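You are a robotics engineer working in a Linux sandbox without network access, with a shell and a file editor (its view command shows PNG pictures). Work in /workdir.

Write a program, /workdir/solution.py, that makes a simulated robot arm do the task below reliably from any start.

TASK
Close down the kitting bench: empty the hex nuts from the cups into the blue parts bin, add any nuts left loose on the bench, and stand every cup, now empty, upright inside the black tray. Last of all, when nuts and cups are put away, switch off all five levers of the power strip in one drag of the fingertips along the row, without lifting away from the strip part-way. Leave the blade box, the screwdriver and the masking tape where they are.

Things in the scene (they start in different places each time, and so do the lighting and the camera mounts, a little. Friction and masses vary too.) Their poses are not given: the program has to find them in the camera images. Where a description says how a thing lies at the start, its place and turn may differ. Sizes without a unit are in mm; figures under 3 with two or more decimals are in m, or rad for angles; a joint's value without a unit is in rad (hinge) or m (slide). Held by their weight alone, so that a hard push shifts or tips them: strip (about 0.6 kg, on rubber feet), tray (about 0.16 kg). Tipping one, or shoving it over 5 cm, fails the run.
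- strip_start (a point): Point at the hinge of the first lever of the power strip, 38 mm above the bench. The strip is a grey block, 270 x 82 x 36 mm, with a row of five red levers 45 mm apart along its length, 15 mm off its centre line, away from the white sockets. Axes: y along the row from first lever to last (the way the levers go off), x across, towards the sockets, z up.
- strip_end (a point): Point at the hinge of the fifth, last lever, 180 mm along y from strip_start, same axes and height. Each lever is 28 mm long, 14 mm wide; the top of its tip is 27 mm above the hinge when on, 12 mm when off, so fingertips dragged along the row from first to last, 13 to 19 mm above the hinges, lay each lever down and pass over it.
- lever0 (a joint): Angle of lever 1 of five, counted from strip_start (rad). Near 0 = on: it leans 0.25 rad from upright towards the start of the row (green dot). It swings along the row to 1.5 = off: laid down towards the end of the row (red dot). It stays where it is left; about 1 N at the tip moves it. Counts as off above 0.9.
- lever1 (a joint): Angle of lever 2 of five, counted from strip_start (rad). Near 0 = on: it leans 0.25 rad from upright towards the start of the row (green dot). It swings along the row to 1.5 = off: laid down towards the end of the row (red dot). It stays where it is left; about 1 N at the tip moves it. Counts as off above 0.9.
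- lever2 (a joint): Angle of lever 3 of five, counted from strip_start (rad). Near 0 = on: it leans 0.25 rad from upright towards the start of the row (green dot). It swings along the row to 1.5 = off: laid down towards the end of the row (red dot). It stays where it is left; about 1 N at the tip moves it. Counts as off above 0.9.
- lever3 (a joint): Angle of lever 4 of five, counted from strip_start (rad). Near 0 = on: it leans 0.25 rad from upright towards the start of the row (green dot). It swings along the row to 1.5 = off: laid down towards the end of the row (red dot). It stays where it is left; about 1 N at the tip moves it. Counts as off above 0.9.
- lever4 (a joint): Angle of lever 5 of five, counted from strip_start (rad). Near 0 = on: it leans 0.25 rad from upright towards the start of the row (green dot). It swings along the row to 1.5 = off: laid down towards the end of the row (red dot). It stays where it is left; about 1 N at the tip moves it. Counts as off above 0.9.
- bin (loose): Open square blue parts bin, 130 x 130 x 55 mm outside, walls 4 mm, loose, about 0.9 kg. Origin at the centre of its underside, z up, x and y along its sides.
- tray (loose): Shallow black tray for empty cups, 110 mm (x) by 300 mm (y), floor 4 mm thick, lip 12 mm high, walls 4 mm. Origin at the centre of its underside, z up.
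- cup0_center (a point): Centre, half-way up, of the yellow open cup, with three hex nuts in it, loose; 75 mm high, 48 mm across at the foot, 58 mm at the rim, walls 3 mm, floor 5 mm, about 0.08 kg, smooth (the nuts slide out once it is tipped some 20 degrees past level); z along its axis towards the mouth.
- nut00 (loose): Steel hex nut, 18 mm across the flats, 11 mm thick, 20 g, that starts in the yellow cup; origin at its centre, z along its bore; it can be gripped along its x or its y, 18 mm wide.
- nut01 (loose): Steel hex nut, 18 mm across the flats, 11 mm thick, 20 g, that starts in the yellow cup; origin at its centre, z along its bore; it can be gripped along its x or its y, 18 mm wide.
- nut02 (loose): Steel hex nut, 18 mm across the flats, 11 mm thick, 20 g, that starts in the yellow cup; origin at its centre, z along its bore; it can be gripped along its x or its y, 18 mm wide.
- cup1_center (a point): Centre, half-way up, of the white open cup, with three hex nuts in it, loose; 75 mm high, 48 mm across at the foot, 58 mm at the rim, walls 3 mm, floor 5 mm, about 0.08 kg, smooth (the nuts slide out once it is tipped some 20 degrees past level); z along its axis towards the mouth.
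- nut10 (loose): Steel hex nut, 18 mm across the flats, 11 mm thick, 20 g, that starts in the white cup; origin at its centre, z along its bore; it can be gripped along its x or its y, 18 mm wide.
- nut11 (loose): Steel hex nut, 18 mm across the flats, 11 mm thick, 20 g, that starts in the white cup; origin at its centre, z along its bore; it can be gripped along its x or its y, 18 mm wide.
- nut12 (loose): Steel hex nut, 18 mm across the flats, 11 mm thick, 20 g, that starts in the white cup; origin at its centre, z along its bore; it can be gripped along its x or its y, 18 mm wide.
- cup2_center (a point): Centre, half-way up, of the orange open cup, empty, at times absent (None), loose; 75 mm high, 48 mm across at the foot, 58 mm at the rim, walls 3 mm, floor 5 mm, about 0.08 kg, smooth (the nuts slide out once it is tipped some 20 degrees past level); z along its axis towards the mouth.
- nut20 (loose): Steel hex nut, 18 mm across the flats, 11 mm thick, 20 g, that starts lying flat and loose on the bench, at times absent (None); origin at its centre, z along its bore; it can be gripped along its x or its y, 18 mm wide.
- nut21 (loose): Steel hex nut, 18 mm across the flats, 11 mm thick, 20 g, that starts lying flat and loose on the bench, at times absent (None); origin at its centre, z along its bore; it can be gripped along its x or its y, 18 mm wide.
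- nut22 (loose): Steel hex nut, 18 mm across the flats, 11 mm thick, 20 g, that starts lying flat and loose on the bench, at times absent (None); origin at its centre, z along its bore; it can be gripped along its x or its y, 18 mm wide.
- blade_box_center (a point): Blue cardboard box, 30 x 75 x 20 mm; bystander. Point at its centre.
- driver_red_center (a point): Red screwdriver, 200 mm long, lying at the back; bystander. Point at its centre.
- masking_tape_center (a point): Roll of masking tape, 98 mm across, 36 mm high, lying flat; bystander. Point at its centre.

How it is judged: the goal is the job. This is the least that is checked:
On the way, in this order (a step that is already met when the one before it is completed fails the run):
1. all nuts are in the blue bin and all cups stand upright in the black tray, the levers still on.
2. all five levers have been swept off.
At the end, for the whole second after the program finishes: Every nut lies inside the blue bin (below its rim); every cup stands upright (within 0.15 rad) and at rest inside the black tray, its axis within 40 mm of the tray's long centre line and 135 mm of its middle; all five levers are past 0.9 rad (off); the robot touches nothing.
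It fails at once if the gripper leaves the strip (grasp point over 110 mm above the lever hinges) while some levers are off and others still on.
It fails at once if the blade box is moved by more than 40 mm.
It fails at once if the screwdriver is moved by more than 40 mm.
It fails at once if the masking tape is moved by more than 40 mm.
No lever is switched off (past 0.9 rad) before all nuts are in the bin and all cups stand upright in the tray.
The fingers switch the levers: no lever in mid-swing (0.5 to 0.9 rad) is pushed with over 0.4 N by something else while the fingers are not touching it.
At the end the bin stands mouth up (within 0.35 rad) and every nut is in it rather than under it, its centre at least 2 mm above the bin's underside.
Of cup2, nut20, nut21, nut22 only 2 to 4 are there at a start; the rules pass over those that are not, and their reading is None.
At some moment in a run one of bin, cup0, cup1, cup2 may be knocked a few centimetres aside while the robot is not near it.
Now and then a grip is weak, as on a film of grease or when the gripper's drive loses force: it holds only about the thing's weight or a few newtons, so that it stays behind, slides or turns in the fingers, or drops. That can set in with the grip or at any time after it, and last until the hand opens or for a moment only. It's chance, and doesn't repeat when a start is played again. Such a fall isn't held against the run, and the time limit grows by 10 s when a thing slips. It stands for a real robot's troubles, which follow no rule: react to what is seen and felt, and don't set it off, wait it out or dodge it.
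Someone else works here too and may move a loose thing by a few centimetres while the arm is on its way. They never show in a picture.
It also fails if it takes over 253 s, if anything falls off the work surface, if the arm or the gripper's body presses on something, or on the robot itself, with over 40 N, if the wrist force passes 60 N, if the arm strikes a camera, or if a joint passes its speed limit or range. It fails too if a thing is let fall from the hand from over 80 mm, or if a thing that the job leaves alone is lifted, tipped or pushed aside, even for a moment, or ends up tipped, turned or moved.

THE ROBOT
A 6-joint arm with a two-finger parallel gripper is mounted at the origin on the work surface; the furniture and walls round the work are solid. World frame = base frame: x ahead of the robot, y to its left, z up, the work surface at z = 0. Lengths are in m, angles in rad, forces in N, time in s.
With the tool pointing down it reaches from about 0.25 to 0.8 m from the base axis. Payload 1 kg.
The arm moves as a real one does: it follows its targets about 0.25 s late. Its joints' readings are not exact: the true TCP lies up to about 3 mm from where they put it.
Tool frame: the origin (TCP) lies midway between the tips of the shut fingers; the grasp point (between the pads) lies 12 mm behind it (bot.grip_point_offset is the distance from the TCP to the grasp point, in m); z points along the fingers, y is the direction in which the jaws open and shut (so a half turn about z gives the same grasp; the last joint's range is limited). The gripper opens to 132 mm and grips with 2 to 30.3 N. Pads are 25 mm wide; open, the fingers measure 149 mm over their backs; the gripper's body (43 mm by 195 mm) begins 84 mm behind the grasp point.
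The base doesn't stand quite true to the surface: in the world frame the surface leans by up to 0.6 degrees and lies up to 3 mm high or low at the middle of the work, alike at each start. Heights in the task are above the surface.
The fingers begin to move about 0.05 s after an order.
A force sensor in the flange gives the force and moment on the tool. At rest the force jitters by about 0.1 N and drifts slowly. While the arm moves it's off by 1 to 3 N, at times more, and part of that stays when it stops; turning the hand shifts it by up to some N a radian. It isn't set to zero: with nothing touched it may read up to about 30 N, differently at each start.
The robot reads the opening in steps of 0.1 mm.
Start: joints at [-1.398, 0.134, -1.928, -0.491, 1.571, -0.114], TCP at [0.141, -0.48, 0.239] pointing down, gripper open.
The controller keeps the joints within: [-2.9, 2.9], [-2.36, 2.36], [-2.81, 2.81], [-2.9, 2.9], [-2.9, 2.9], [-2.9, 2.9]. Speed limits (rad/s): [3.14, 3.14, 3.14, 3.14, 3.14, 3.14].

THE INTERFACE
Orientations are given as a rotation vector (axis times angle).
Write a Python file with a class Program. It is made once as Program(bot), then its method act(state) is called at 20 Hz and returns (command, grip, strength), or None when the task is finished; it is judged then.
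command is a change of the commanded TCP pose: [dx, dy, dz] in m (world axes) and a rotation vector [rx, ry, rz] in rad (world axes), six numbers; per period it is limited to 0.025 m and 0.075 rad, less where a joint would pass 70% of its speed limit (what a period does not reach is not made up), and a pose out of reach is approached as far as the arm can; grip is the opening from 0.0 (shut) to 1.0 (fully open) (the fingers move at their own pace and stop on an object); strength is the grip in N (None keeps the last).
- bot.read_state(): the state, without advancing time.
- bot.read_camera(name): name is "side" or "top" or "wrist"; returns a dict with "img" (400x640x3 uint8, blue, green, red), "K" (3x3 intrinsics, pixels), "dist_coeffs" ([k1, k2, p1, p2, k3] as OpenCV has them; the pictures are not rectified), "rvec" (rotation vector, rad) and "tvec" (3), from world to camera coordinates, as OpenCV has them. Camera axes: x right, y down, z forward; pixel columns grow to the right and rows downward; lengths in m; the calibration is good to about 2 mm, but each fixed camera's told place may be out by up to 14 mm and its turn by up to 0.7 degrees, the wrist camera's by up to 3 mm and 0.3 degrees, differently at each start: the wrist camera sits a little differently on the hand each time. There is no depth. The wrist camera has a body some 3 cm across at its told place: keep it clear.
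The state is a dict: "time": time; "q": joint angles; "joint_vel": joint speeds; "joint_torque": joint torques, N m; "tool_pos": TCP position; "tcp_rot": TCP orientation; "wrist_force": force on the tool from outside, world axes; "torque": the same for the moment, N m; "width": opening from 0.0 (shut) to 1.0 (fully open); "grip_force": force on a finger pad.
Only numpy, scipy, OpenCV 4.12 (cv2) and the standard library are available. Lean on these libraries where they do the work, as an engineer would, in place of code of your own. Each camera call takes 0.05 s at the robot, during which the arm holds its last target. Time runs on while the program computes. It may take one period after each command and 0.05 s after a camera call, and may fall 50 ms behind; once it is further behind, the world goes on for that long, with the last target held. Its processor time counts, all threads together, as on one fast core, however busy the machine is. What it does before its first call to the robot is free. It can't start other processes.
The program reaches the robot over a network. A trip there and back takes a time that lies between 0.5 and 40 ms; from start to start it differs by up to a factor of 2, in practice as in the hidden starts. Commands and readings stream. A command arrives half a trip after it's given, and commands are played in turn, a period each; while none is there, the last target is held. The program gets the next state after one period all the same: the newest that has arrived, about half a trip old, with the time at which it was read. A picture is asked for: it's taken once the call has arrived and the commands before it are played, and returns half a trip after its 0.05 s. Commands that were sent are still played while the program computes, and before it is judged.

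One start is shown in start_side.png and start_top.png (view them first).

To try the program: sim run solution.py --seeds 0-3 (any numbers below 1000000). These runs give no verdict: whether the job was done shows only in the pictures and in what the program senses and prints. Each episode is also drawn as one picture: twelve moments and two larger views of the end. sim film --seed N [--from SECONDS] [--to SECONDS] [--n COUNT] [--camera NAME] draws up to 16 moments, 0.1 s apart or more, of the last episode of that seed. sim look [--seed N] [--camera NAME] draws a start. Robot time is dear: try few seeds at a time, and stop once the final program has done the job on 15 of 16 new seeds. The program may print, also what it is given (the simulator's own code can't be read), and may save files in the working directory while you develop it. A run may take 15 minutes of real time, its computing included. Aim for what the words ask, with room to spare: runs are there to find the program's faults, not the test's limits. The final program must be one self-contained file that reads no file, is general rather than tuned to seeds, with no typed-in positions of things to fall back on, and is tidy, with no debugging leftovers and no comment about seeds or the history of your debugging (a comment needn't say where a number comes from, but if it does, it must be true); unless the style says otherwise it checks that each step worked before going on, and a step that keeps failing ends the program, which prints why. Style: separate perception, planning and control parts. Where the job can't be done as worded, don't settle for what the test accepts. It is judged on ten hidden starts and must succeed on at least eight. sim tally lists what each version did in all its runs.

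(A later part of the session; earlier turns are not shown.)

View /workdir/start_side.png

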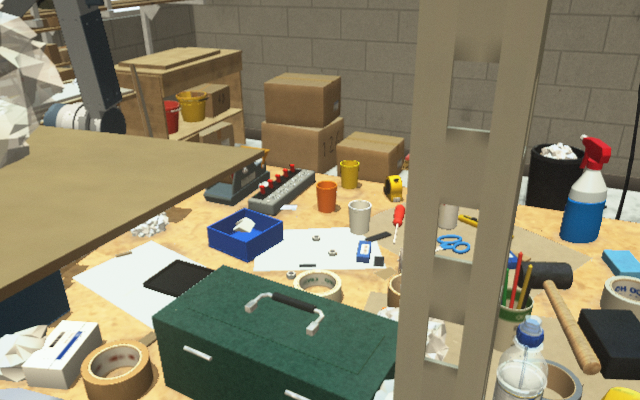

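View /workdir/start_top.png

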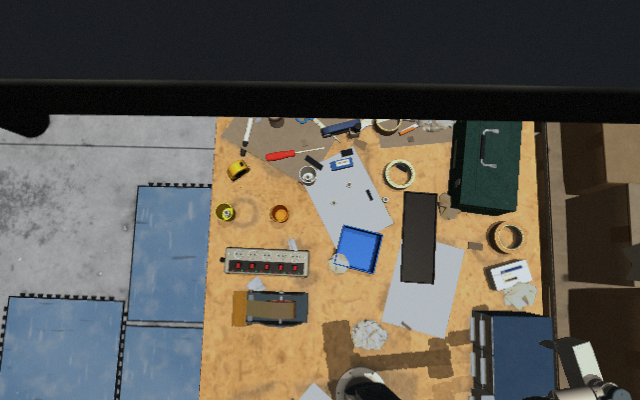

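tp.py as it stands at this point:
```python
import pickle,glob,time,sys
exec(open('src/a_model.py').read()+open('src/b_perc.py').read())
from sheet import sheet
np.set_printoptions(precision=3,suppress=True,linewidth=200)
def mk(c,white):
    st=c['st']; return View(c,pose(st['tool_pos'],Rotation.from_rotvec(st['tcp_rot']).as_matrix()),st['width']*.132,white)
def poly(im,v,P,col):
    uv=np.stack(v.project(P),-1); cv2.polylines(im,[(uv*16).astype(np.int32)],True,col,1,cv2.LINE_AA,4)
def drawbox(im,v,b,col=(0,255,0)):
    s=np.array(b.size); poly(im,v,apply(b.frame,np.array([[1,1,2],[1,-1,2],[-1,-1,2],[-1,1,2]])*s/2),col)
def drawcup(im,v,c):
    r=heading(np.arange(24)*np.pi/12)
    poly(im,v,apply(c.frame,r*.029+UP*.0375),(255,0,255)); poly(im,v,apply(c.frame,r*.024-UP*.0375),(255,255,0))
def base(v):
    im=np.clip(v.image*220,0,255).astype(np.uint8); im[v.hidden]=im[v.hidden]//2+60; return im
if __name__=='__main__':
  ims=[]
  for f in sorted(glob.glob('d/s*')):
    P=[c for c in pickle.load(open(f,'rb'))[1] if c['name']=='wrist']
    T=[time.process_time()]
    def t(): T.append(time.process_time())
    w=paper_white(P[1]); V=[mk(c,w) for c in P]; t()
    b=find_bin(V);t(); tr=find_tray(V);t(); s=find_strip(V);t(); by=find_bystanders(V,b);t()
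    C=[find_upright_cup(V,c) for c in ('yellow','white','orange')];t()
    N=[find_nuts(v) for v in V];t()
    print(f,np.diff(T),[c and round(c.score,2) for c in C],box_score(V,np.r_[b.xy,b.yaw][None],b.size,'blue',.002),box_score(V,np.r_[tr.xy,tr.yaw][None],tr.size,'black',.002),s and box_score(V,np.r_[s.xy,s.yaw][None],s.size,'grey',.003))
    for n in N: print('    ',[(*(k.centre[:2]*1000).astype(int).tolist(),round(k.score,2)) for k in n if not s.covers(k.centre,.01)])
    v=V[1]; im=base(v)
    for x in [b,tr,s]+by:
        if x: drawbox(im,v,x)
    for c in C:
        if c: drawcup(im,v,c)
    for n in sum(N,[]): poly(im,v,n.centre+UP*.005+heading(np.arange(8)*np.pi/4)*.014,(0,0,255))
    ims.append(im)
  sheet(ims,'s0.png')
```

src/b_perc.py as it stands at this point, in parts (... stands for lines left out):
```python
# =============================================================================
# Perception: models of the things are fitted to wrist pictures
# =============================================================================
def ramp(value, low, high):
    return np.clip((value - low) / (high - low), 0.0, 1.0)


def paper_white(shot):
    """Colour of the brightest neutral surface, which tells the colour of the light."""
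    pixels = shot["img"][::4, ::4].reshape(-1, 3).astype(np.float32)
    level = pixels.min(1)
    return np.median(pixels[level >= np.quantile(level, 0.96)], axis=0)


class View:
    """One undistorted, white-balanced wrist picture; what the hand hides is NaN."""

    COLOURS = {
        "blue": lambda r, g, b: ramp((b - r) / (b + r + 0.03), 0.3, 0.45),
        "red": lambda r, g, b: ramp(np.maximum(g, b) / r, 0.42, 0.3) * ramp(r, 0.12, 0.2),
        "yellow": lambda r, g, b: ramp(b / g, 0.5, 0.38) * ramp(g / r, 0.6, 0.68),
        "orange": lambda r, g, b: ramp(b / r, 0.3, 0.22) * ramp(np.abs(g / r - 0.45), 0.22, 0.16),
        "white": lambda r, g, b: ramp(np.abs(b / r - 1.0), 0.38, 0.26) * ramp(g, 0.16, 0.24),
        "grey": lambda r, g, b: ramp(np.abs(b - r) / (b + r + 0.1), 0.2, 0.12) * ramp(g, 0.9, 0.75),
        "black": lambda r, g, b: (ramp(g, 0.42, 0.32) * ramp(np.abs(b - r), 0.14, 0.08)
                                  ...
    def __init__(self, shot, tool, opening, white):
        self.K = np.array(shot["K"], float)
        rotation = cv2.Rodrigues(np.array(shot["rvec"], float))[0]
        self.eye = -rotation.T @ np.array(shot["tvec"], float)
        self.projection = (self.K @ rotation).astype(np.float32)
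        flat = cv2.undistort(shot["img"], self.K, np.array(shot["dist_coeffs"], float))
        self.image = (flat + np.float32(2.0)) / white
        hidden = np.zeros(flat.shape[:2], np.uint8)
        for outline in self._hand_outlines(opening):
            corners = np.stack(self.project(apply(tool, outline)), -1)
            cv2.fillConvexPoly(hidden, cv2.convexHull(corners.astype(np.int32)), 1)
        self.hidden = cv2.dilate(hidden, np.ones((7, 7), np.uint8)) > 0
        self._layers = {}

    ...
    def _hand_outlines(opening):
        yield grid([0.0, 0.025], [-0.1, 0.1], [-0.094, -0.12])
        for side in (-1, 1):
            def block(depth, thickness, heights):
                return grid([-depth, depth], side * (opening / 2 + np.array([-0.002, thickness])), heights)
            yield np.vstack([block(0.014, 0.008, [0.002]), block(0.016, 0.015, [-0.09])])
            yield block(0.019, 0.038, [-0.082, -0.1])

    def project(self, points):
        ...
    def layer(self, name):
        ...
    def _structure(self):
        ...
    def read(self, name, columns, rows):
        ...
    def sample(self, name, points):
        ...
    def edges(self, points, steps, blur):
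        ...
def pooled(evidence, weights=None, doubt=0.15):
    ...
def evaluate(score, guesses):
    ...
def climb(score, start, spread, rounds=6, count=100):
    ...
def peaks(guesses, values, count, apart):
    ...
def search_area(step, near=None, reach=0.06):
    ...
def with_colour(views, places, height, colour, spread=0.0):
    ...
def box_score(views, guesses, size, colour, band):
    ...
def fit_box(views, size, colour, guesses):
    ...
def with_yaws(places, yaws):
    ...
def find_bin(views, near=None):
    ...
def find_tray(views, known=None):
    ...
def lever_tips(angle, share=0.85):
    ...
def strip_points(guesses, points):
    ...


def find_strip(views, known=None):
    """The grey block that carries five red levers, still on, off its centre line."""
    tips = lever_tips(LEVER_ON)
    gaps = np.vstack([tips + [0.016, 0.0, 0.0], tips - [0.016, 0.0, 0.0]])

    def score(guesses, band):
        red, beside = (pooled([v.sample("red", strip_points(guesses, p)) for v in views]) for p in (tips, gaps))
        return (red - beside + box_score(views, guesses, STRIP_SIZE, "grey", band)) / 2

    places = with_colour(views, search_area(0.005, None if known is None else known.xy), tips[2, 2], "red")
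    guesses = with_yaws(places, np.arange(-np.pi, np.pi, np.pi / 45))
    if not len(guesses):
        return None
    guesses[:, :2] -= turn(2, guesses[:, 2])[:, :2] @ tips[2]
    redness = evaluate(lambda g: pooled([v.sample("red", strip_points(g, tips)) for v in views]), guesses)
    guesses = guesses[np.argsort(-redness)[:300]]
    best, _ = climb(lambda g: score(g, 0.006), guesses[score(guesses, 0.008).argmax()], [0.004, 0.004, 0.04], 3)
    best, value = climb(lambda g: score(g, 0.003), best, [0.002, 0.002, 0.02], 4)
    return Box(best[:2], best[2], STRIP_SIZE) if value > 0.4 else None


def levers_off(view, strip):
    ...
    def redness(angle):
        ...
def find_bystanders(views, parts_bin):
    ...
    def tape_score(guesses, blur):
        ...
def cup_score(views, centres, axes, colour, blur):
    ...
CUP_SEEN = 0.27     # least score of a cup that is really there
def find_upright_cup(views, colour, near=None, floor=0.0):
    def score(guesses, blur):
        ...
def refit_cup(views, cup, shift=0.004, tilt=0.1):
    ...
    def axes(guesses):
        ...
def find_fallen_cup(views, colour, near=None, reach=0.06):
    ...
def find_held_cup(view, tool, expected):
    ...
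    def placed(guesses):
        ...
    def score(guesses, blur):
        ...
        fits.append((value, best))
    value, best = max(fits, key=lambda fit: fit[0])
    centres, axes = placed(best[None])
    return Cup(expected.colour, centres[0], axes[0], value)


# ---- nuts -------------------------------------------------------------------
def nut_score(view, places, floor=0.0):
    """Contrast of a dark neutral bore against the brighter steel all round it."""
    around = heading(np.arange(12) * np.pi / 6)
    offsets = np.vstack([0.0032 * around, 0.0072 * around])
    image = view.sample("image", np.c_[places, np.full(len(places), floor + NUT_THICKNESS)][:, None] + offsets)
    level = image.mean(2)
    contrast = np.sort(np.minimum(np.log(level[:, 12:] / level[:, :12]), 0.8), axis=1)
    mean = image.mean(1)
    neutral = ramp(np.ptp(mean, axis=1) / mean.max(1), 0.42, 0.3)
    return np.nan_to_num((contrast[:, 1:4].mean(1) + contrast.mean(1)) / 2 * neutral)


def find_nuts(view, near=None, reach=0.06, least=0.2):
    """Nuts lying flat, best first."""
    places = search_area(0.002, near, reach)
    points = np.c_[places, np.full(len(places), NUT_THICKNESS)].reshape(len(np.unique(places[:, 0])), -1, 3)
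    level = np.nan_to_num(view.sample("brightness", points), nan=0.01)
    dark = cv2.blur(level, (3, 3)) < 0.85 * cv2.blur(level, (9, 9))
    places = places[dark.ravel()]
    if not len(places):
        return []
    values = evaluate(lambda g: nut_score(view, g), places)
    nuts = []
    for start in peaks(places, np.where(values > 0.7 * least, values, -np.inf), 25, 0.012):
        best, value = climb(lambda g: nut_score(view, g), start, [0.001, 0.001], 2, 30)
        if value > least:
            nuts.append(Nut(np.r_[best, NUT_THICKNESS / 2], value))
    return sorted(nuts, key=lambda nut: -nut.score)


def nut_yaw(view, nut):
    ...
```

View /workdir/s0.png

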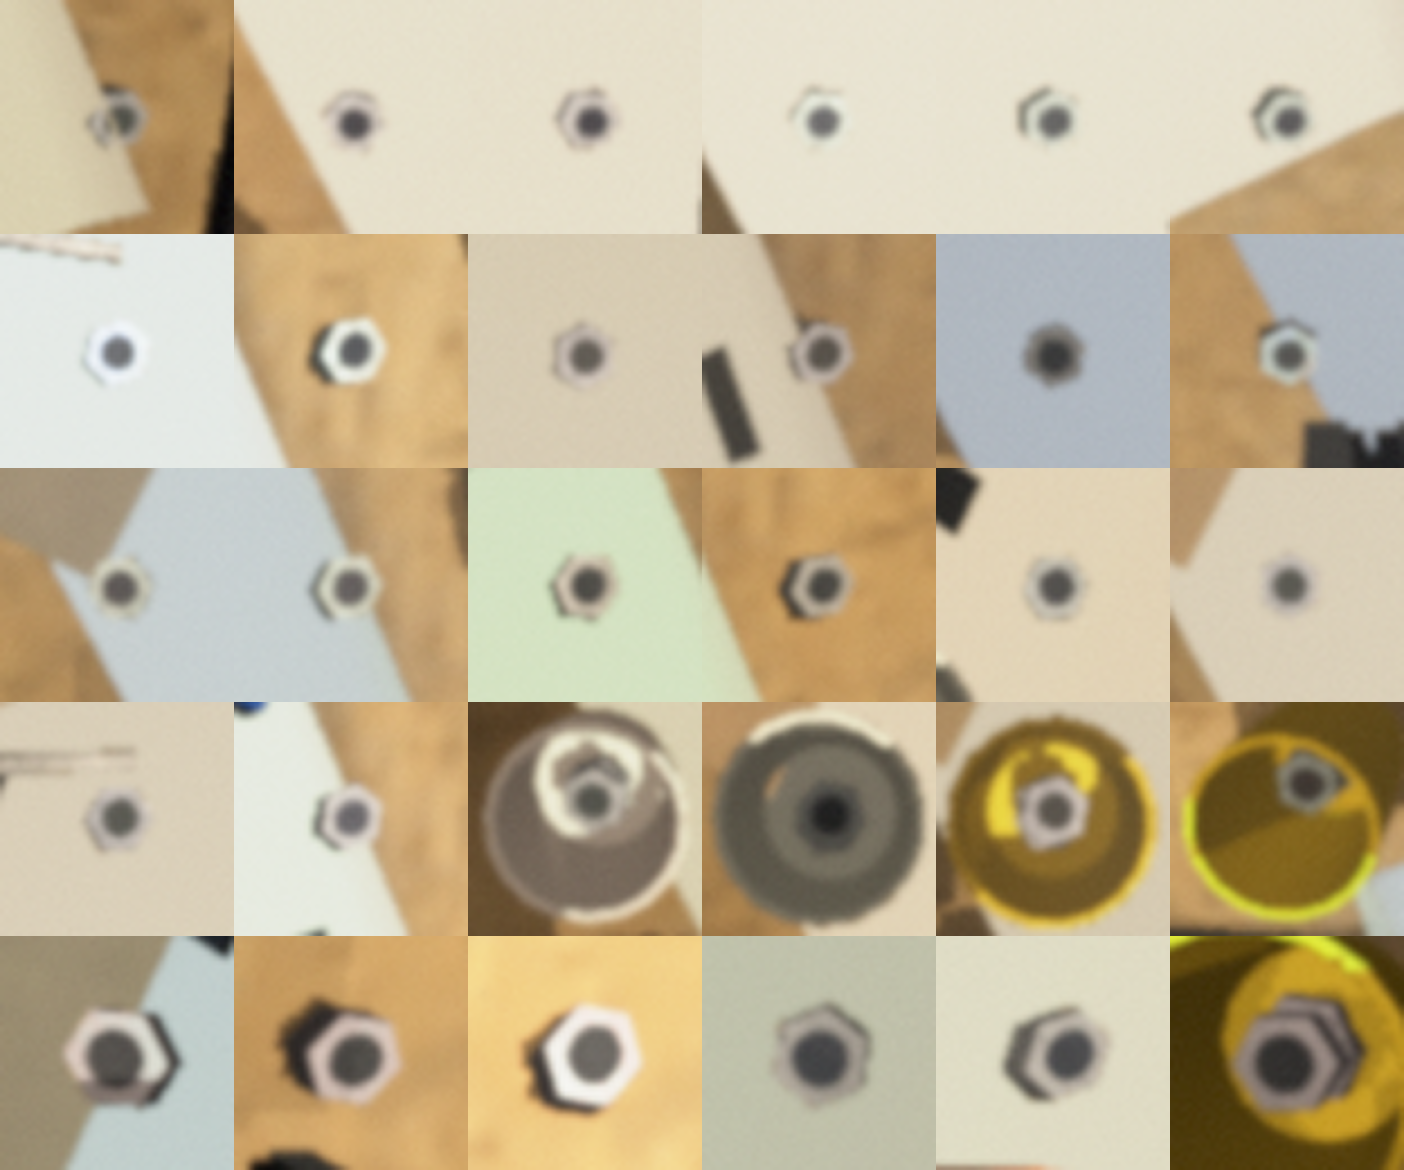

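```bash
cd /workdir; python3 - <<'E'
s=open('src/b_perc.py').read()
a=s.index('def nut_score'); b=s.index('def find_nuts')
s=s[:a]+'''def nut_score(view, places, floor=0.0):
    """Evidence of a round, dark, neutral bore with brighter steel all round it."""
    around = heading(np.arange(16) * np.pi / 8)
    tops = np.c_[places, np.full(len(places), floor + NUT_THICKNESS)][:, None]
    image = view.sample("image", tops + np.vstack([0.0025 * around[::2], 0.0072 * around]))
    level = image.mean(2)
    contrast = np.sort(np.log(level[:, 8:] / np.median(level[:, :8], axis=1, keepdims=True)), axis=1)
    mean = image.mean(1)
    neutral = ramp(np.ptp(mean, axis=1) / mean.max(1), 0.42, 0.3)
    roundness = view.edges(tops + 0.0053 * around, 0.001 * np.cross(UP, around), 0.5)[0].mean(1)
    return np.nan_to_num(roundness * neutral * ramp(contrast[:, :2].mean(1), 0.0, 0.4))


'''+s[b:]
s=s.replace('''    def score(guesses, band):
        red, beside = (pooled([v.sample("red", strip_points(guesses, p)) for v in views]) for p in (tips, gaps))
        return (red - beside + box''','''    def row_score(guesses):
        red, beside = (pooled([v.sample("red", strip_points(guesses, p)) for v in views]) for p in (tips, gaps))
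        return red - 2 * beside

    def score(guesses, band):
        return (row_score(guesses) + box''')
s=s.replace('''    redness = evaluate(lambda g: pooled([v.sample("red", strip_points(g, tips)) for v in views]), guesses)
    guesses = guesses[np.argsort(-redness)[:300]]''','''    guesses = guesses[np.argsort(-evaluate(row_score, guesses))[:300]]''')
open('src/b_perc.py','w').write(s)
E
OMP_NUM_THREADS=1 python3 tp.py
```

View /workdir/s0.png

```text
d/s1187.pkl [0.026 0.041 0.131 0.158 0.197 0.273 0.287] [0.44, 0.47, 0.52] [0.628] [0.561] [0.551]
     [(569, -86, 0.62), (588, 191, 0.51), (717, 143, 0.39), (779, 72, 0.25)]
     [(587, 174, 0.68), (468, 495, 0.58), (568, -84, 0.51), (505, 518, 0.49), (715, 147, 0.43)]
     [(585, 160, 0.65), (571, 416, 0.59), (714, 153, 0.46), (714, 519, 0.42), (566, -81, 0.39), (466, 483, 0.28)]
d/s1190.pkl [0.064 0.037 0.123 0.1   0.188 0.305 0.35 ] [0.51, 0.47, 0.55] [0.519] [0.621] [0.475]
     [(560, 0, 0.69), (564, 123, 0.68)]
     [(562, 124, 0.71), (557, 1, 0.69), (583, 396, 0.67), (541, 223, 0.67), (497, 501, 0.54), (507, 513, 0.48), (764, 401, 0.21)]
     [(559, 124, 0.69), (555, 2, 0.69), (580, 380, 0.67), (538, 208, 0.66), (714, 515, 0.43), (493, 492, 0.41)]
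d/s1191.pkl [0.02  0.036 0.128 0.074 0.19  0.29  0.212] [0.47, 0.47, 0.45] [0.488] [0.561] None
Traceback (most recent call last):
  File "/workdir/tp.py", line 27, in <module>
    for n in N: print('    ',[(*(k.centre[:2]*1000).astype(int).tolist(),round(k.score,2)) for k in n if not s.covers(k.centre,.01)])
                                                                                                             ^^^^^^^^
AttributeError: 'NoneType' object has no attribute 'covers'
```

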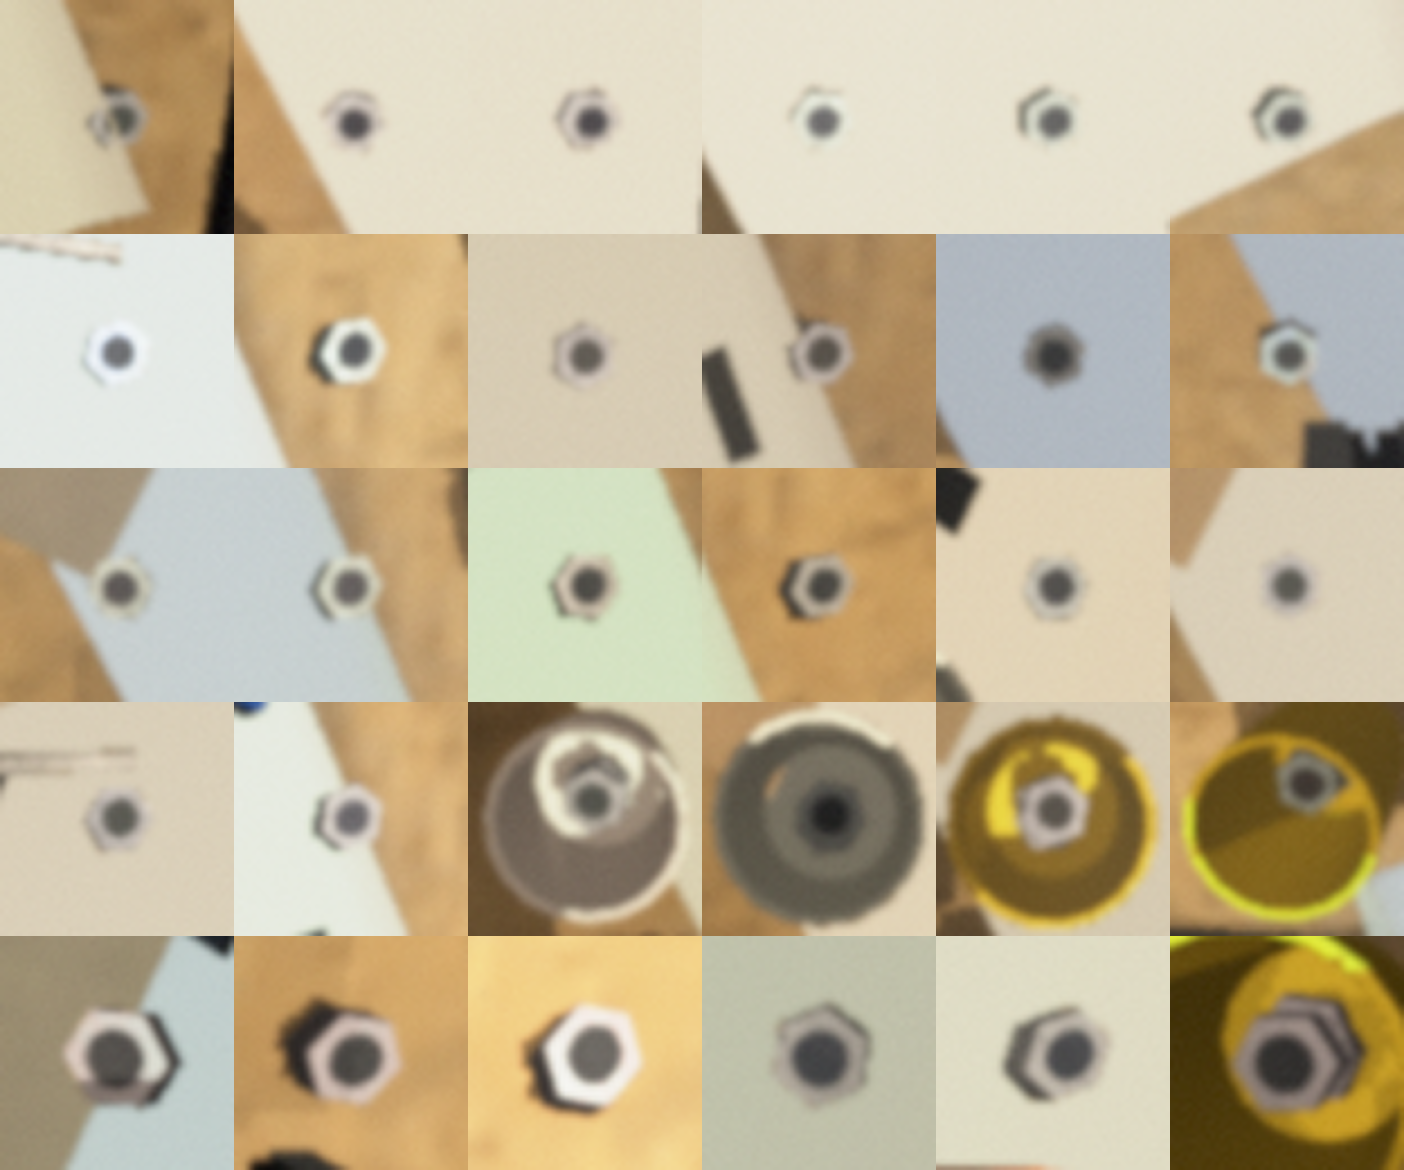

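```bash
cd /workdir; cat > t2.py <<'E'
from tp import *
ims=[]
for f in [sorted(glob.glob('d/s*'))[k] for k in (2,4,5)]:
    P=[c for c in pickle.load(open(f,'rb'))[1] if c['name']=='wrist']
    w=paper_white(P[1]); v=mk(P[2],w); print(w)
    L=lambda n:np.nan_to_num(v.layer(n))*255
    ims+=[base(v),cv2.merge([L('blue'),L('grey'),L('red')]).astype('u1'),cv2.merge([L('white'),L('yellow'),L('orange')]).astype('u1')]
sheet(ims,'s0.png')
E
python3 t2.py
```

View /workdir/s0.png

```text
[209. 227. 233.]
[179. 203. 214.]
[193. 184. 176.]
```

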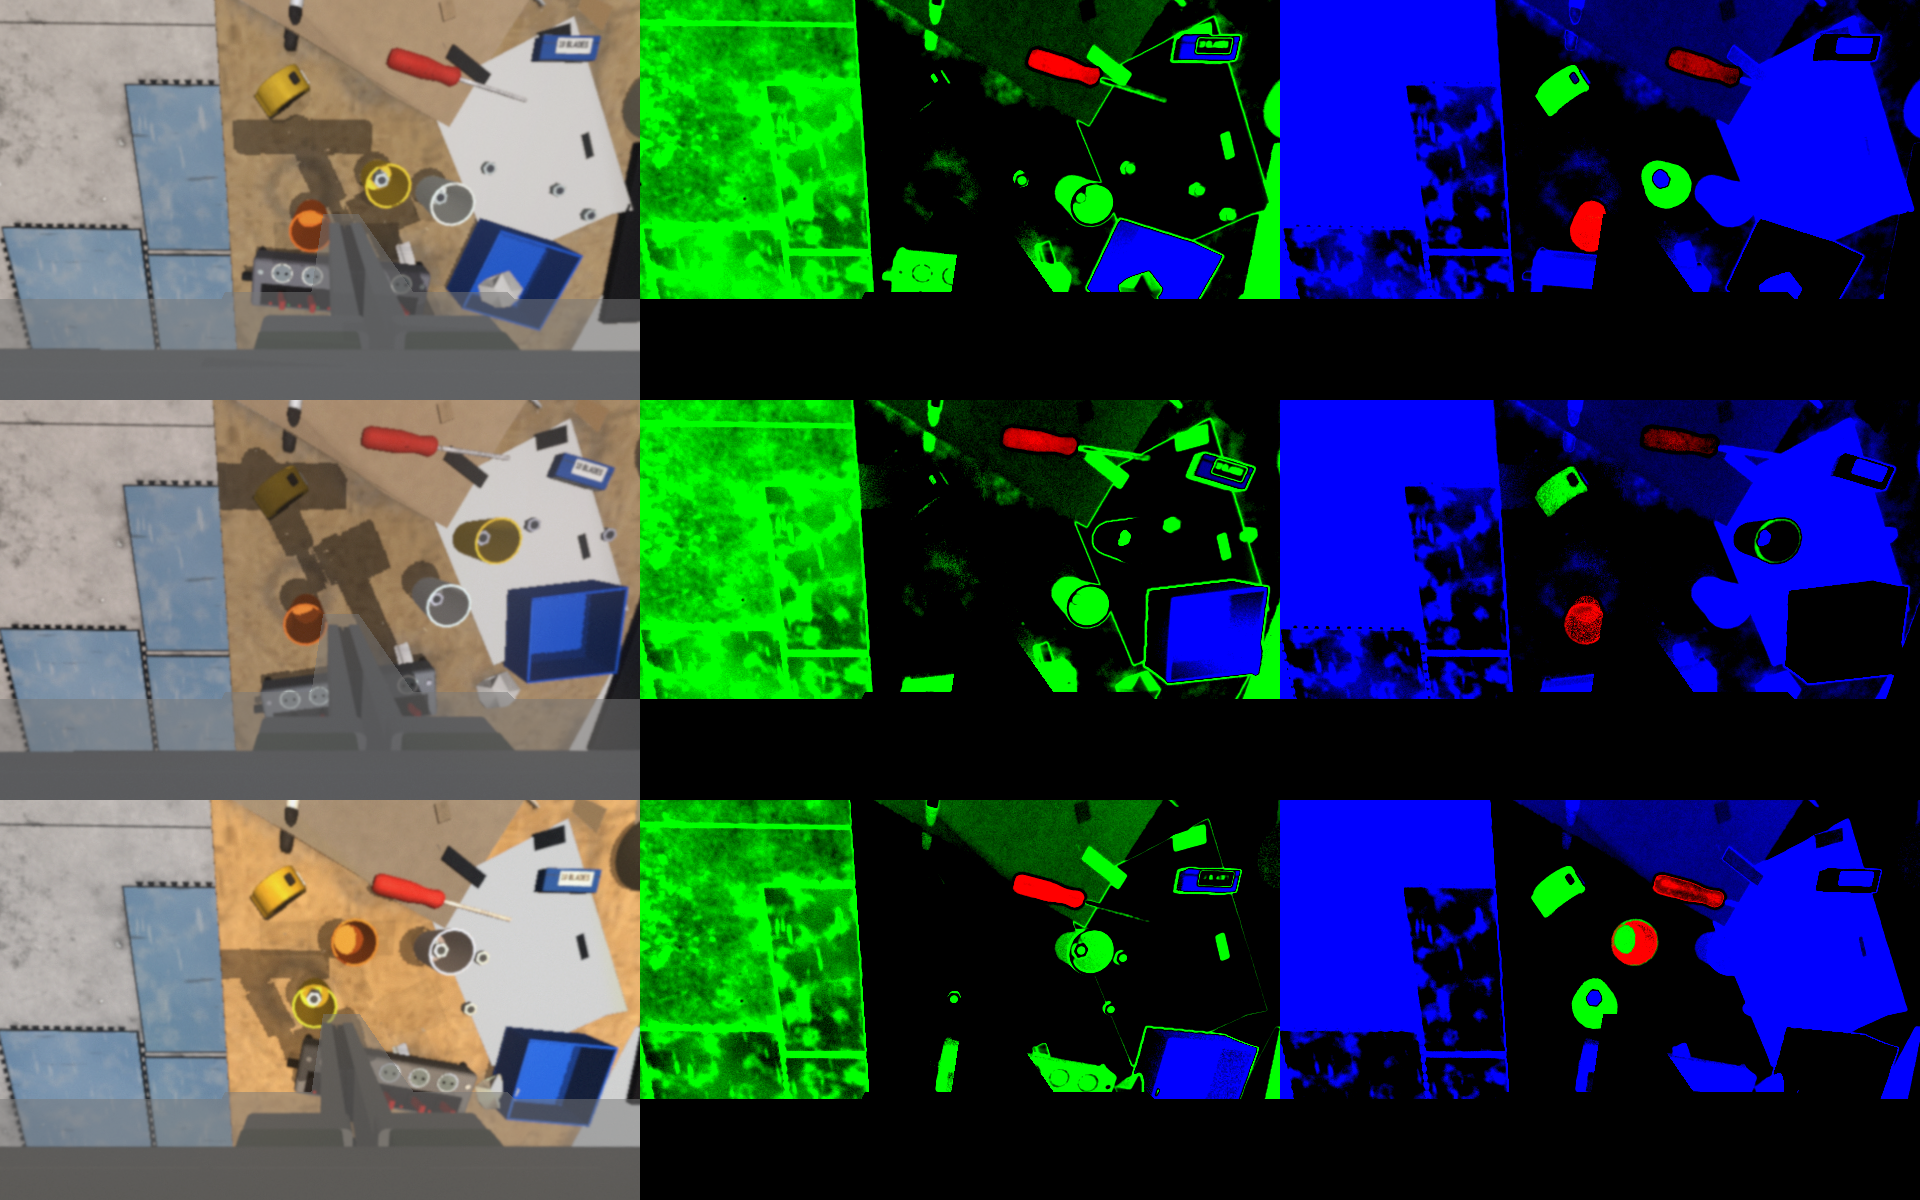

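```bash
cd /workdir; cat > t2.py <<'E'
from tp import *
for f in sorted(glob.glob('d/s*')):
    P=[c for c in pickle.load(open(f,'rb'))[1] if c['name']=='wrist']
    im=P[1]['img']; w=paper_white(P[1]); blk=[np.quantile(cv2.blur(p['img'],(3,3)).reshape(-1,3),.004,axis=0) for p in P]
    print(f,w,*blk, 'wood',np.median(im[100:140,120:190].reshape(-1,3),0), 'body',im[380,100],im[380,320],im[380,560])
I=[pickle.load(open(f,'rb'))[1][3]['img'] for f in sorted(glob.glob('d/s*'))]
Y=[(108,190),(253,215),(200,187),(225,220),(322,140),(135,208),(228,236),(322,125),(85,214),(122,196),(165,233),(150,182)]
W=[(292,192),(130,183),(272,208),(150,168),(268,210),(262,158),(158,146),(148,228),(312,131),(218,184),(230,148),(212,238)]
O=[(208,198),(291,110),(132,230),(302,158),(128,222),(160,140),(143,214),(226,204),(203,128),None,(88,256),None]
for k,im in enumerate(I):
    blk=np.quantile(cv2.blur(im,(3,3)).reshape(-1,3),.004,axis=0)*.8; w=paper_white({'img':im})-blk
    o=''
    for p in (Y[k],W[k],O[k],(150,125)):
        if p is None: o+=' '*22; continue
        c=(np.median(im[p[1]-2:p[1]+3,p[0]-2:p[0]+3].reshape(-1,3),0)-blk)/w
        o+=' | r%.2f g/r%.2f b/r%.2f'%(c[2],c[1]/c[2],c[0]/c[2])
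    print(o)
E
python3 t2.py
```

```text
d/s1187.pkl [178. 209. 218.] [11. 15. 12.] [11. 12. 11.] [ 9. 13.  8.] wood [ 78. 130. 169.] body [67 74 76] [64 70 74] [65 71 74]
d/s1190.pkl [205. 225. 230.] [10. 18. 15.] [12. 14. 15.] [11. 13. 13.] wood [ 60.  93. 120.] body [116 121 126] [118 123 127] [117 123 127]
d/s1191.pkl [209. 227. 233.] [17. 25. 22.] [22. 28. 24.] [20. 22. 22.] wood [ 98. 150. 187.] body [83 86 85] [79 83 82] [80 82 83]
d/s1192.pkl [230. 234. 229.] [13. 16. 11.] [13. 15. 10.] [ 9. 13.  7.] wood [115. 172. 210.] body [70 71 71] [69 72 71] [70 72 71]
d/s1221.pkl [179. 203. 214.] [11. 19. 21.] [15. 25. 26.] [19. 22. 21.] wood [ 80. 128. 166.] body [60 65 67] [58 61 63] [60 66 68]
d/s1224.pkl [193. 184. 176.] [15. 19. 12.] [12. 16. 10.] [17. 20. 15.] wood [ 89. 142. 183.] body [52 56 57] [49 52 54] [49 53 55]
d/s1227.pkl [209. 208. 199.] [ 9. 23. 20.] [16. 29. 28.] [19. 23. 21.] wood [101. 159. 199.] body [65 70 72] [64 68 71] [66 71 73]
d/s1230.pkl [195. 226. 213.] [11. 15. 14.] [10. 13.  8.] [ 9. 14.  6.] wood [ 90. 151. 196.] body [75 84 88] [75 85 89] [74 83 88]
d/s1253.pkl [182. 211. 226.] [10. 10. 10.] [11. 13. 11.] [ 9. 12.  9.] wood [ 85. 138. 179.] body [56 62 64] [58 63 65] [59 64 66]
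d/s1256.pkl [218. 235. 229.] [15. 17. 14.] [14. 15. 10.] [13. 13.  7.] wood [ 88. 138. 200.] body [68 73 73] [68 72 73] [68 74 73]
d/s1264.pkl [187. 210. 221.] [17. 20. 19.] [17. 18. 17.] [17. 17. 10.] wood [ 81. 126. 160.] body [70 75 74] [72 75 77] [70 73 74]
d/s1267.pkl [225. 235. 231.] [16. 18. 11.] [14. 14. 12.] [13. 13.  8.] wood [111. 170. 211.] body [68 70 72] [69 72 73] [66 70 71]
 | r0.63 g/r0.81 b/r0.11 | r0.52 g/r0.91 b/r0.93 | r0.56 g/r0.35 b/r0.03 | r0.75 g/r0.78 b/r0.53
 | r0.48 g/r0.79 b/r0.08 | r0.38 g/r0.95 b/r0.92 | r0.73 g/r0.40 b/r0.08 | r0.46 g/r0.76 b/r0.50
 | r0.55 g/r0.73 b/r0.08 | r0.53 g/r0.97 b/r0.92 | r0.56 g/r0.35 b/r0.06 | r0.78 g/r0.80 b/r0.54
 | r0.57 g/r0.75 b/r0.07 | r0.50 g/r0.94 b/r0.88 | r0.55 g/r0.36 b/r0.04 | r0.90 g/r0.79 b/r0.52
 | r0.62 g/r0.78 b/r0.32 | r0.45 g/r0.94 b/r0.94 | r0.42 g/r0.32 b/r0.03 | r0.73 g/r0.79 b/r0.54
 | r0.64 g/r0.71 b/r0.14 | r0.49 g/r0.81 b/r0.71 | r0.54 g/r0.37 b/r0.10 | r0.93 g/r0.51 b/r0.12
 | r0.60 g/r0.68 b/r0.12 | r0.50 g/r0.83 b/r0.76 | r0.48 g/r0.28 b/r0.05 | r1.03 g/r0.88 b/r0.83
 | r1.09 g/r0.92 b/r0.23 | r0.49 g/r0.84 b/r0.79 | r0.54 g/r0.30 b/r0.03 | r0.92 g/r0.72 b/r0.49
 | r0.43 g/r0.77 b/r0.10 | r0.50 g/r1.00 b/r1.01 | r0.42 g/r0.34 b/r0.03 | r0.77 g/r0.81 b/r0.56
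 | r0.48 g/r0.68 b/r0.06 | r0.50 g/r0.93 b/r0.86                       | r0.99 g/r0.19 b/r0.15
 | r0.48 g/r0.79 b/r0.11 | r0.47 g/r1.02 b/r0.98 | r0.48 g/r0.40 b/r0.05 | r0.69 g/r0.82 b/r0.55
 | r0.61 g/r0.69 b/r0.07 | r0.32 g/r0.93 b/r0.88                       | r0.90 g/r0.78 b/r0.52
```

```bash
cd /workdir; python3 - <<'E'
s=open('src/b_perc.py').read()
a=s.index('        "blue": lambda'); b=s.index('        "white": lambda')
s=s[:a]+'''        "blue": lambda r, g, b: ramp((b - r) / (b + r + 0.03), 0.18, 0.32),
        "red": lambda r, g, b: ramp(hue(r, g, b), 0.2, 0.12) * ramp((r - g) / (r + 0.1), 0.3, 0.42),
        "yellow": lambda r, g, b: ramp(hue(r, g, b), 0.53, 0.61) * ramp(b / r, 0.5, 0.4),
        "orange": lambda r, g, b: ramp(np.abs(hue(r, g, b) - 0.34), 0.21, 0.15) * ramp(b / r, 0.42, 0.32),
'''+s[b:]
s=s.replace('''def paper_white''','''def hue(r, g, b):
    """0 for red to 1 for yellow; haze on the lens does not change it."""
    return (g - b) / np.maximum(r - b, 0.02)


def paper_white''')
s=s.replace("(flat + np.float32(2.0)) / white","np.maximum(flat - np.float32(5.0), 2.0) / (white - 5)")
s=s.replace("grid([0.0, 0.025], [-0.1, 0.1], [-0.094, -0.12])","grid([0.0, 0.0215], [-0.1, 0.1], [-0.098, -0.12])")
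s=s.replace("block(0.014, 0.008, [0.002]), block(0.016, 0.015, [-0.09])","block(0.0135, 0.006, [0.001]), block(0.014, 0.012, [-0.09])")
s=s.replace("block(0.019, 0.038, [-0.082, -0.1])","block(0.016, 0.037, [-0.086, -0.1])")
open('src/b_perc.py','w').write(s)
E
sed -i 's/if not s.covers(k.centre,.01)/if not (s and s.covers(k.centre,.01))/' tp.py
OMP_NUM_THREADS=1 python3 tp.py
```

View /workdir/s0.png

```text
d/s1187.pkl [0.047 0.079 0.176 0.163 0.317 0.573 0.617] [0.46, 0.48, 0.54] [0.676] [0.529] [0.522]
     [(569, -86, 0.62), (588, 191, 0.52), (717, 143, 0.4), (779, 72, 0.26), (787, 43, 0.21)]
     [(587, 174, 0.69), (468, 495, 0.59), (568, -84, 0.51), (505, 518, 0.5), (716, 147, 0.43)]
     [(585, 160, 0.66), (571, 416, 0.61), (714, 153, 0.47), (714, 519, 0.43), (466, 483, 0.41), (565, -81, 0.41)]
d/s1190.pkl [0.099 0.049 0.147 0.14  0.27  0.666 0.548] [0.52, 0.48, 0.56] [0.646] [0.578] [0.461]
     [(560, 0, 0.69), (564, 123, 0.69)]
     [(562, 124, 0.71), (557, 1, 0.7), (541, 223, 0.68), (583, 396, 0.68), (497, 501, 0.55), (507, 513, 0.49), (763, 401, 0.24)]
     [(559, 124, 0.69), (555, 2, 0.69), (580, 380, 0.68), (537, 208, 0.67), (494, 491, 0.47), (714, 515, 0.44), (757, 404, 0.24)]
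d/s1191.pkl [0.027 0.079 0.174 0.148 0.251 0.348 0.294] [0.49, 0.48, 0.46] [0.633] [0.554] [0.473]
     [(570, 10, 0.68), (602, 119, 0.67), (532, -45, 0.59)]
     [(556, 203, 0.71), (583, 292, 0.69), (600, 118, 0.68), (567, 10, 0.68), (528, -45, 0.68), (427, 494, 0.51), (509, 514, 0.5)]
     [(580, 276, 0.7), (554, 186, 0.7), (597, 118, 0.68), (564, 10, 0.67), (525, -45, 0.66), (717, 516, 0.44), (426, 483, 0.22)]
d/s1192.pkl [0.026 0.045 0.156 0.131 0.244 0.319 0.303] [0.55, 0.46, 0.56] [0.525] [0.507] [0.437]
     [(680, 91, 0.72), (703, -51, 0.69), (646, -66, 0.69)]
     [(603, 364, 0.72), (537, 266, 0.71), (643, -66, 0.71), (701, -52, 0.7), (678, 90, 0.68), (462, 449, 0.57), (507, 519, 0.5)]
     [(675, 89, 0.72), (600, 347, 0.7), (698, -50, 0.69), (641, -64, 0.68), (535, 249, 0.64), (715, 519, 0.43)]
d/s1221.pkl [0.026 0.049 0.162 0.14  0.245 0.328 0.273] [0.54, 0.47, 0.5] [0.476] [0.559] [0.614]
     [(651, -48, 0.68), (665, 64, 0.68), (647, 166, 0.6)]
     [(644, 150, 0.7), (663, 63, 0.68), (649, -47, 0.67), (553, 206, 0.57), (366, 480, 0.54), (507, 518, 0.53)]
     [(551, 192, 0.69), (660, 64, 0.66), (646, -45, 0.64), (642, 135, 0.64), (715, 518, 0.4)]
d/s1224.pkl [0.025 0.053 0.157 0.117 0.24  0.316 0.275] [0.48, 0.49, 0.49] [0.646] [0.405] [0.266]
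     [(618, 132, 0.7), (540, 141, 0.69)]
     [(538, 139, 0.68), (616, 131, 0.67), (554, 396, 0.55), (505, 520, 0.49), (626, 209, 0.47), (717, -134, 0.24)]
     [(551, 376, 0.72), (613, 130, 0.7), (624, 192, 0.7), (535, 138, 0.69), (714, 519, 0.43)]
d/s1227.pkl [0.027 0.043 0.164 0.139 0.236 0.302 0.246] [0.52, 0.49, 0.5] [0.456] [0.478] [0.412]
     [(665, 111, 0.72), (657, 178, 0.71), (694, -15, 0.7)]
     [(631, 347, 0.72), (654, 177, 0.7), (663, 111, 0.69), (691, -15, 0.69), (512, 263, 0.64), (506, 516, 0.49), (418, 455, 0.36)]
     [(628, 330, 0.7), (652, 177, 0.69), (660, 110, 0.68), (688, -15, 0.68), (509, 246, 0.67), (714, 517, 0.42)]
d/s1230.pkl [0.025 0.044 0.155 0.138 0.235 0.315 0.276] [0.56, 0.37, 0.51] [0.546] [0.507] [0.349]
     [(713, 25, 0.72), (661, -75, 0.7), (664, 170, 0.67), (764, 185, 0.3)]
     [(661, 154, 0.73), (710, 24, 0.72), (658, -75, 0.69), (518, 382, 0.65), (509, 516, 0.53), (423, 410, 0.51), (762, 188, 0.44), (786, -167, 0.36)]
     [(707, 24, 0.69), (654, -75, 0.66), (658, 138, 0.65), (515, 365, 0.53), (759, 191, 0.48), (717, 516, 0.43), (738, 110, 0.41), (407, -135, 0.39), (753, 114, 0.2)]
d/s1253.pkl [0.023 0.04  0.137 0.118 0.247 0.289 0.294] [0.49, 0.46, 0.46] [0.634] [0.462] [0.346]
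     [(699, 112, 0.7), (687, -56, 0.64), (655, 184, 0.49), (716, -144, 0.39)]
     [(696, 111, 0.71), (683, -56, 0.68), (652, 165, 0.64), (460, 409, 0.58), (766, 404, 0.27), (676, 61, 0.24)]
     [(693, 111, 0.69), (648, 149, 0.69), (538, 453, 0.68), (680, -55, 0.66), (715, 518, 0.44)]
d/s1256.pkl [0.024 0.044 0.135 0.122 0.246 0.272 0.242] [0.46, 0.48, None] [0.427] [0.527] [0.461]
     [(694, -20, 0.69), (578, 63, 0.66)]
     [(591, 271, 0.7), (691, -20, 0.69), (575, 63, 0.68), (487, 513, 0.54), (510, 517, 0.53), (767, 405, 0.24)]
     [(588, 256, 0.7), (572, 64, 0.67), (687, -18, 0.66), (565, 388, 0.64), (717, 518, 0.41), (686, -5, 0.24)]
d/s1264.pkl [0.023 0.047 0.162 0.119 0.224 0.322 0.277] [0.42, 0.48, 0.46] [0.689] [0.632] [0.507]
     [(715, 102, 0.69), (655, 153, 0.69), (600, 70, 0.68)]
     [(653, 152, 0.7), (713, 102, 0.69), (598, 70, 0.67), (642, 254, 0.61), (511, 366, 0.54), (505, 518, 0.5), (384, 467, 0.41), (721, -141, 0.37), (719, 147, 0.25)]
     [(710, 102, 0.68), (650, 152, 0.68), (596, 70, 0.66), (639, 238, 0.62), (363, -51, 0.47), (714, 518, 0.41), (718, 150, 0.37), (643, -65, 0.27)]
d/s1267.pkl [0.026 0.044 0.168 0.124 0.232 0.271 0.262] [0.53, 0.53, 0.0] [0.693] [0.661] [0.379]
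     [(689, -22, 0.66), (534, 0, 0.66), (516, -53, 0.64)]
     [(531, 0, 0.66), (687, -22, 0.66), (514, -53, 0.63), (513, 291, 0.61), (586, 364, 0.53), (507, 514, 0.52), (441, 442, 0.5)]
     [(585, 348, 0.67), (685, -22, 0.65), (511, 275, 0.65), (529, 0, 0.64), (511, -53, 0.63), (716, 516, 0.42), (531, 12, 0.32), (525, -102, 0.31), (422, -104, 0.24), (747, 76, 0.22)]
```

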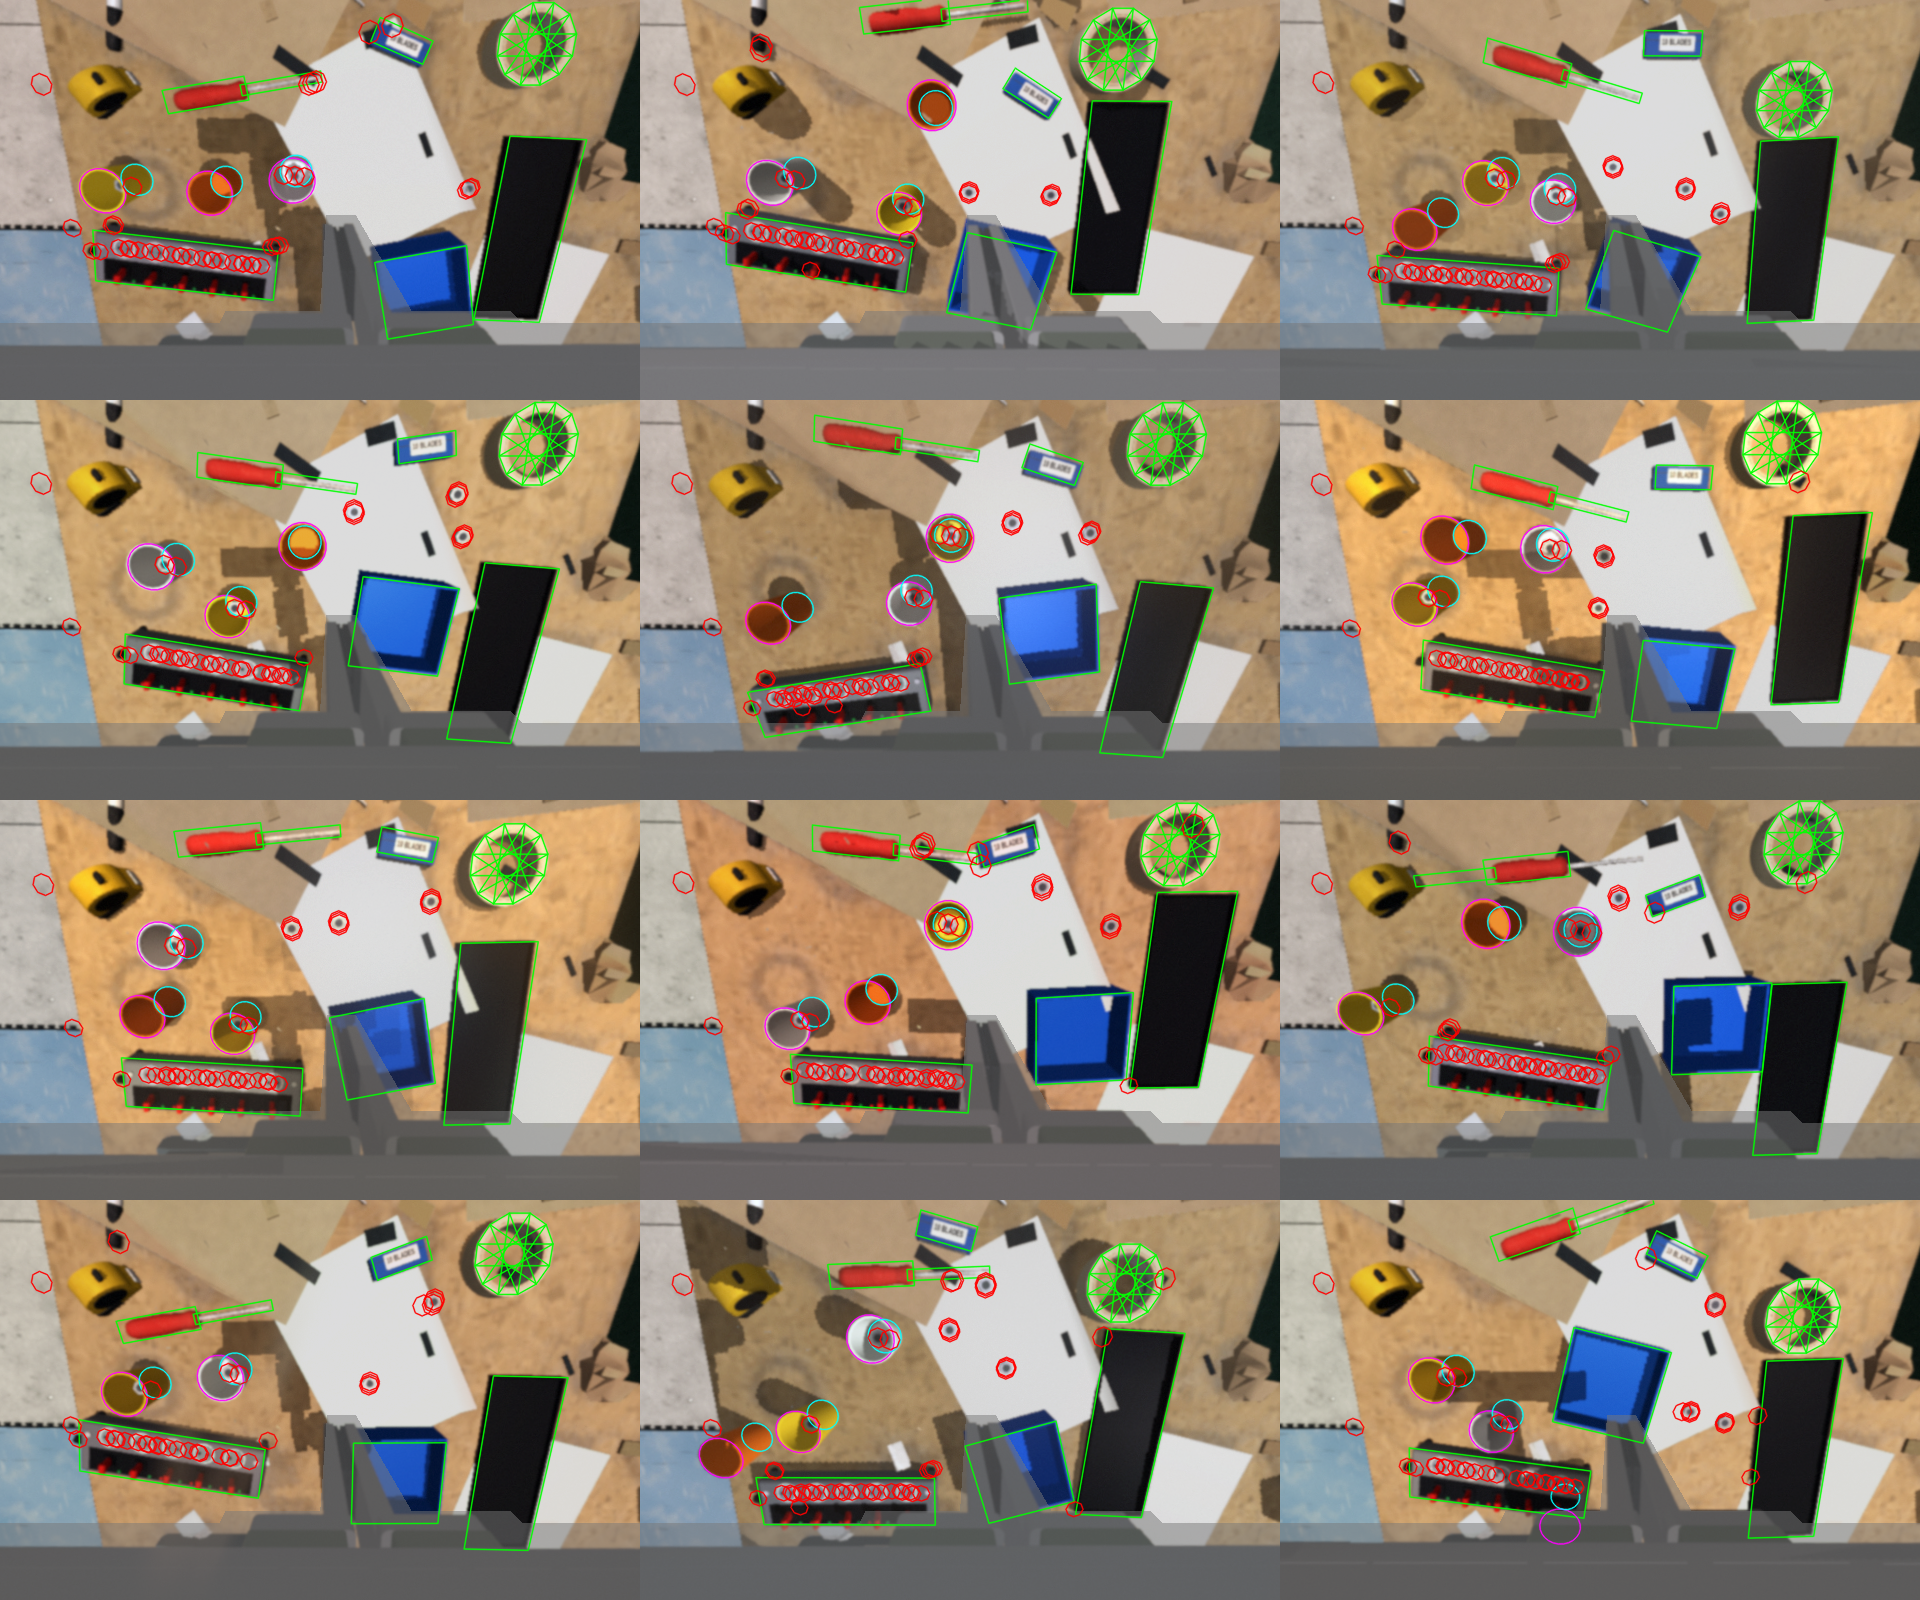

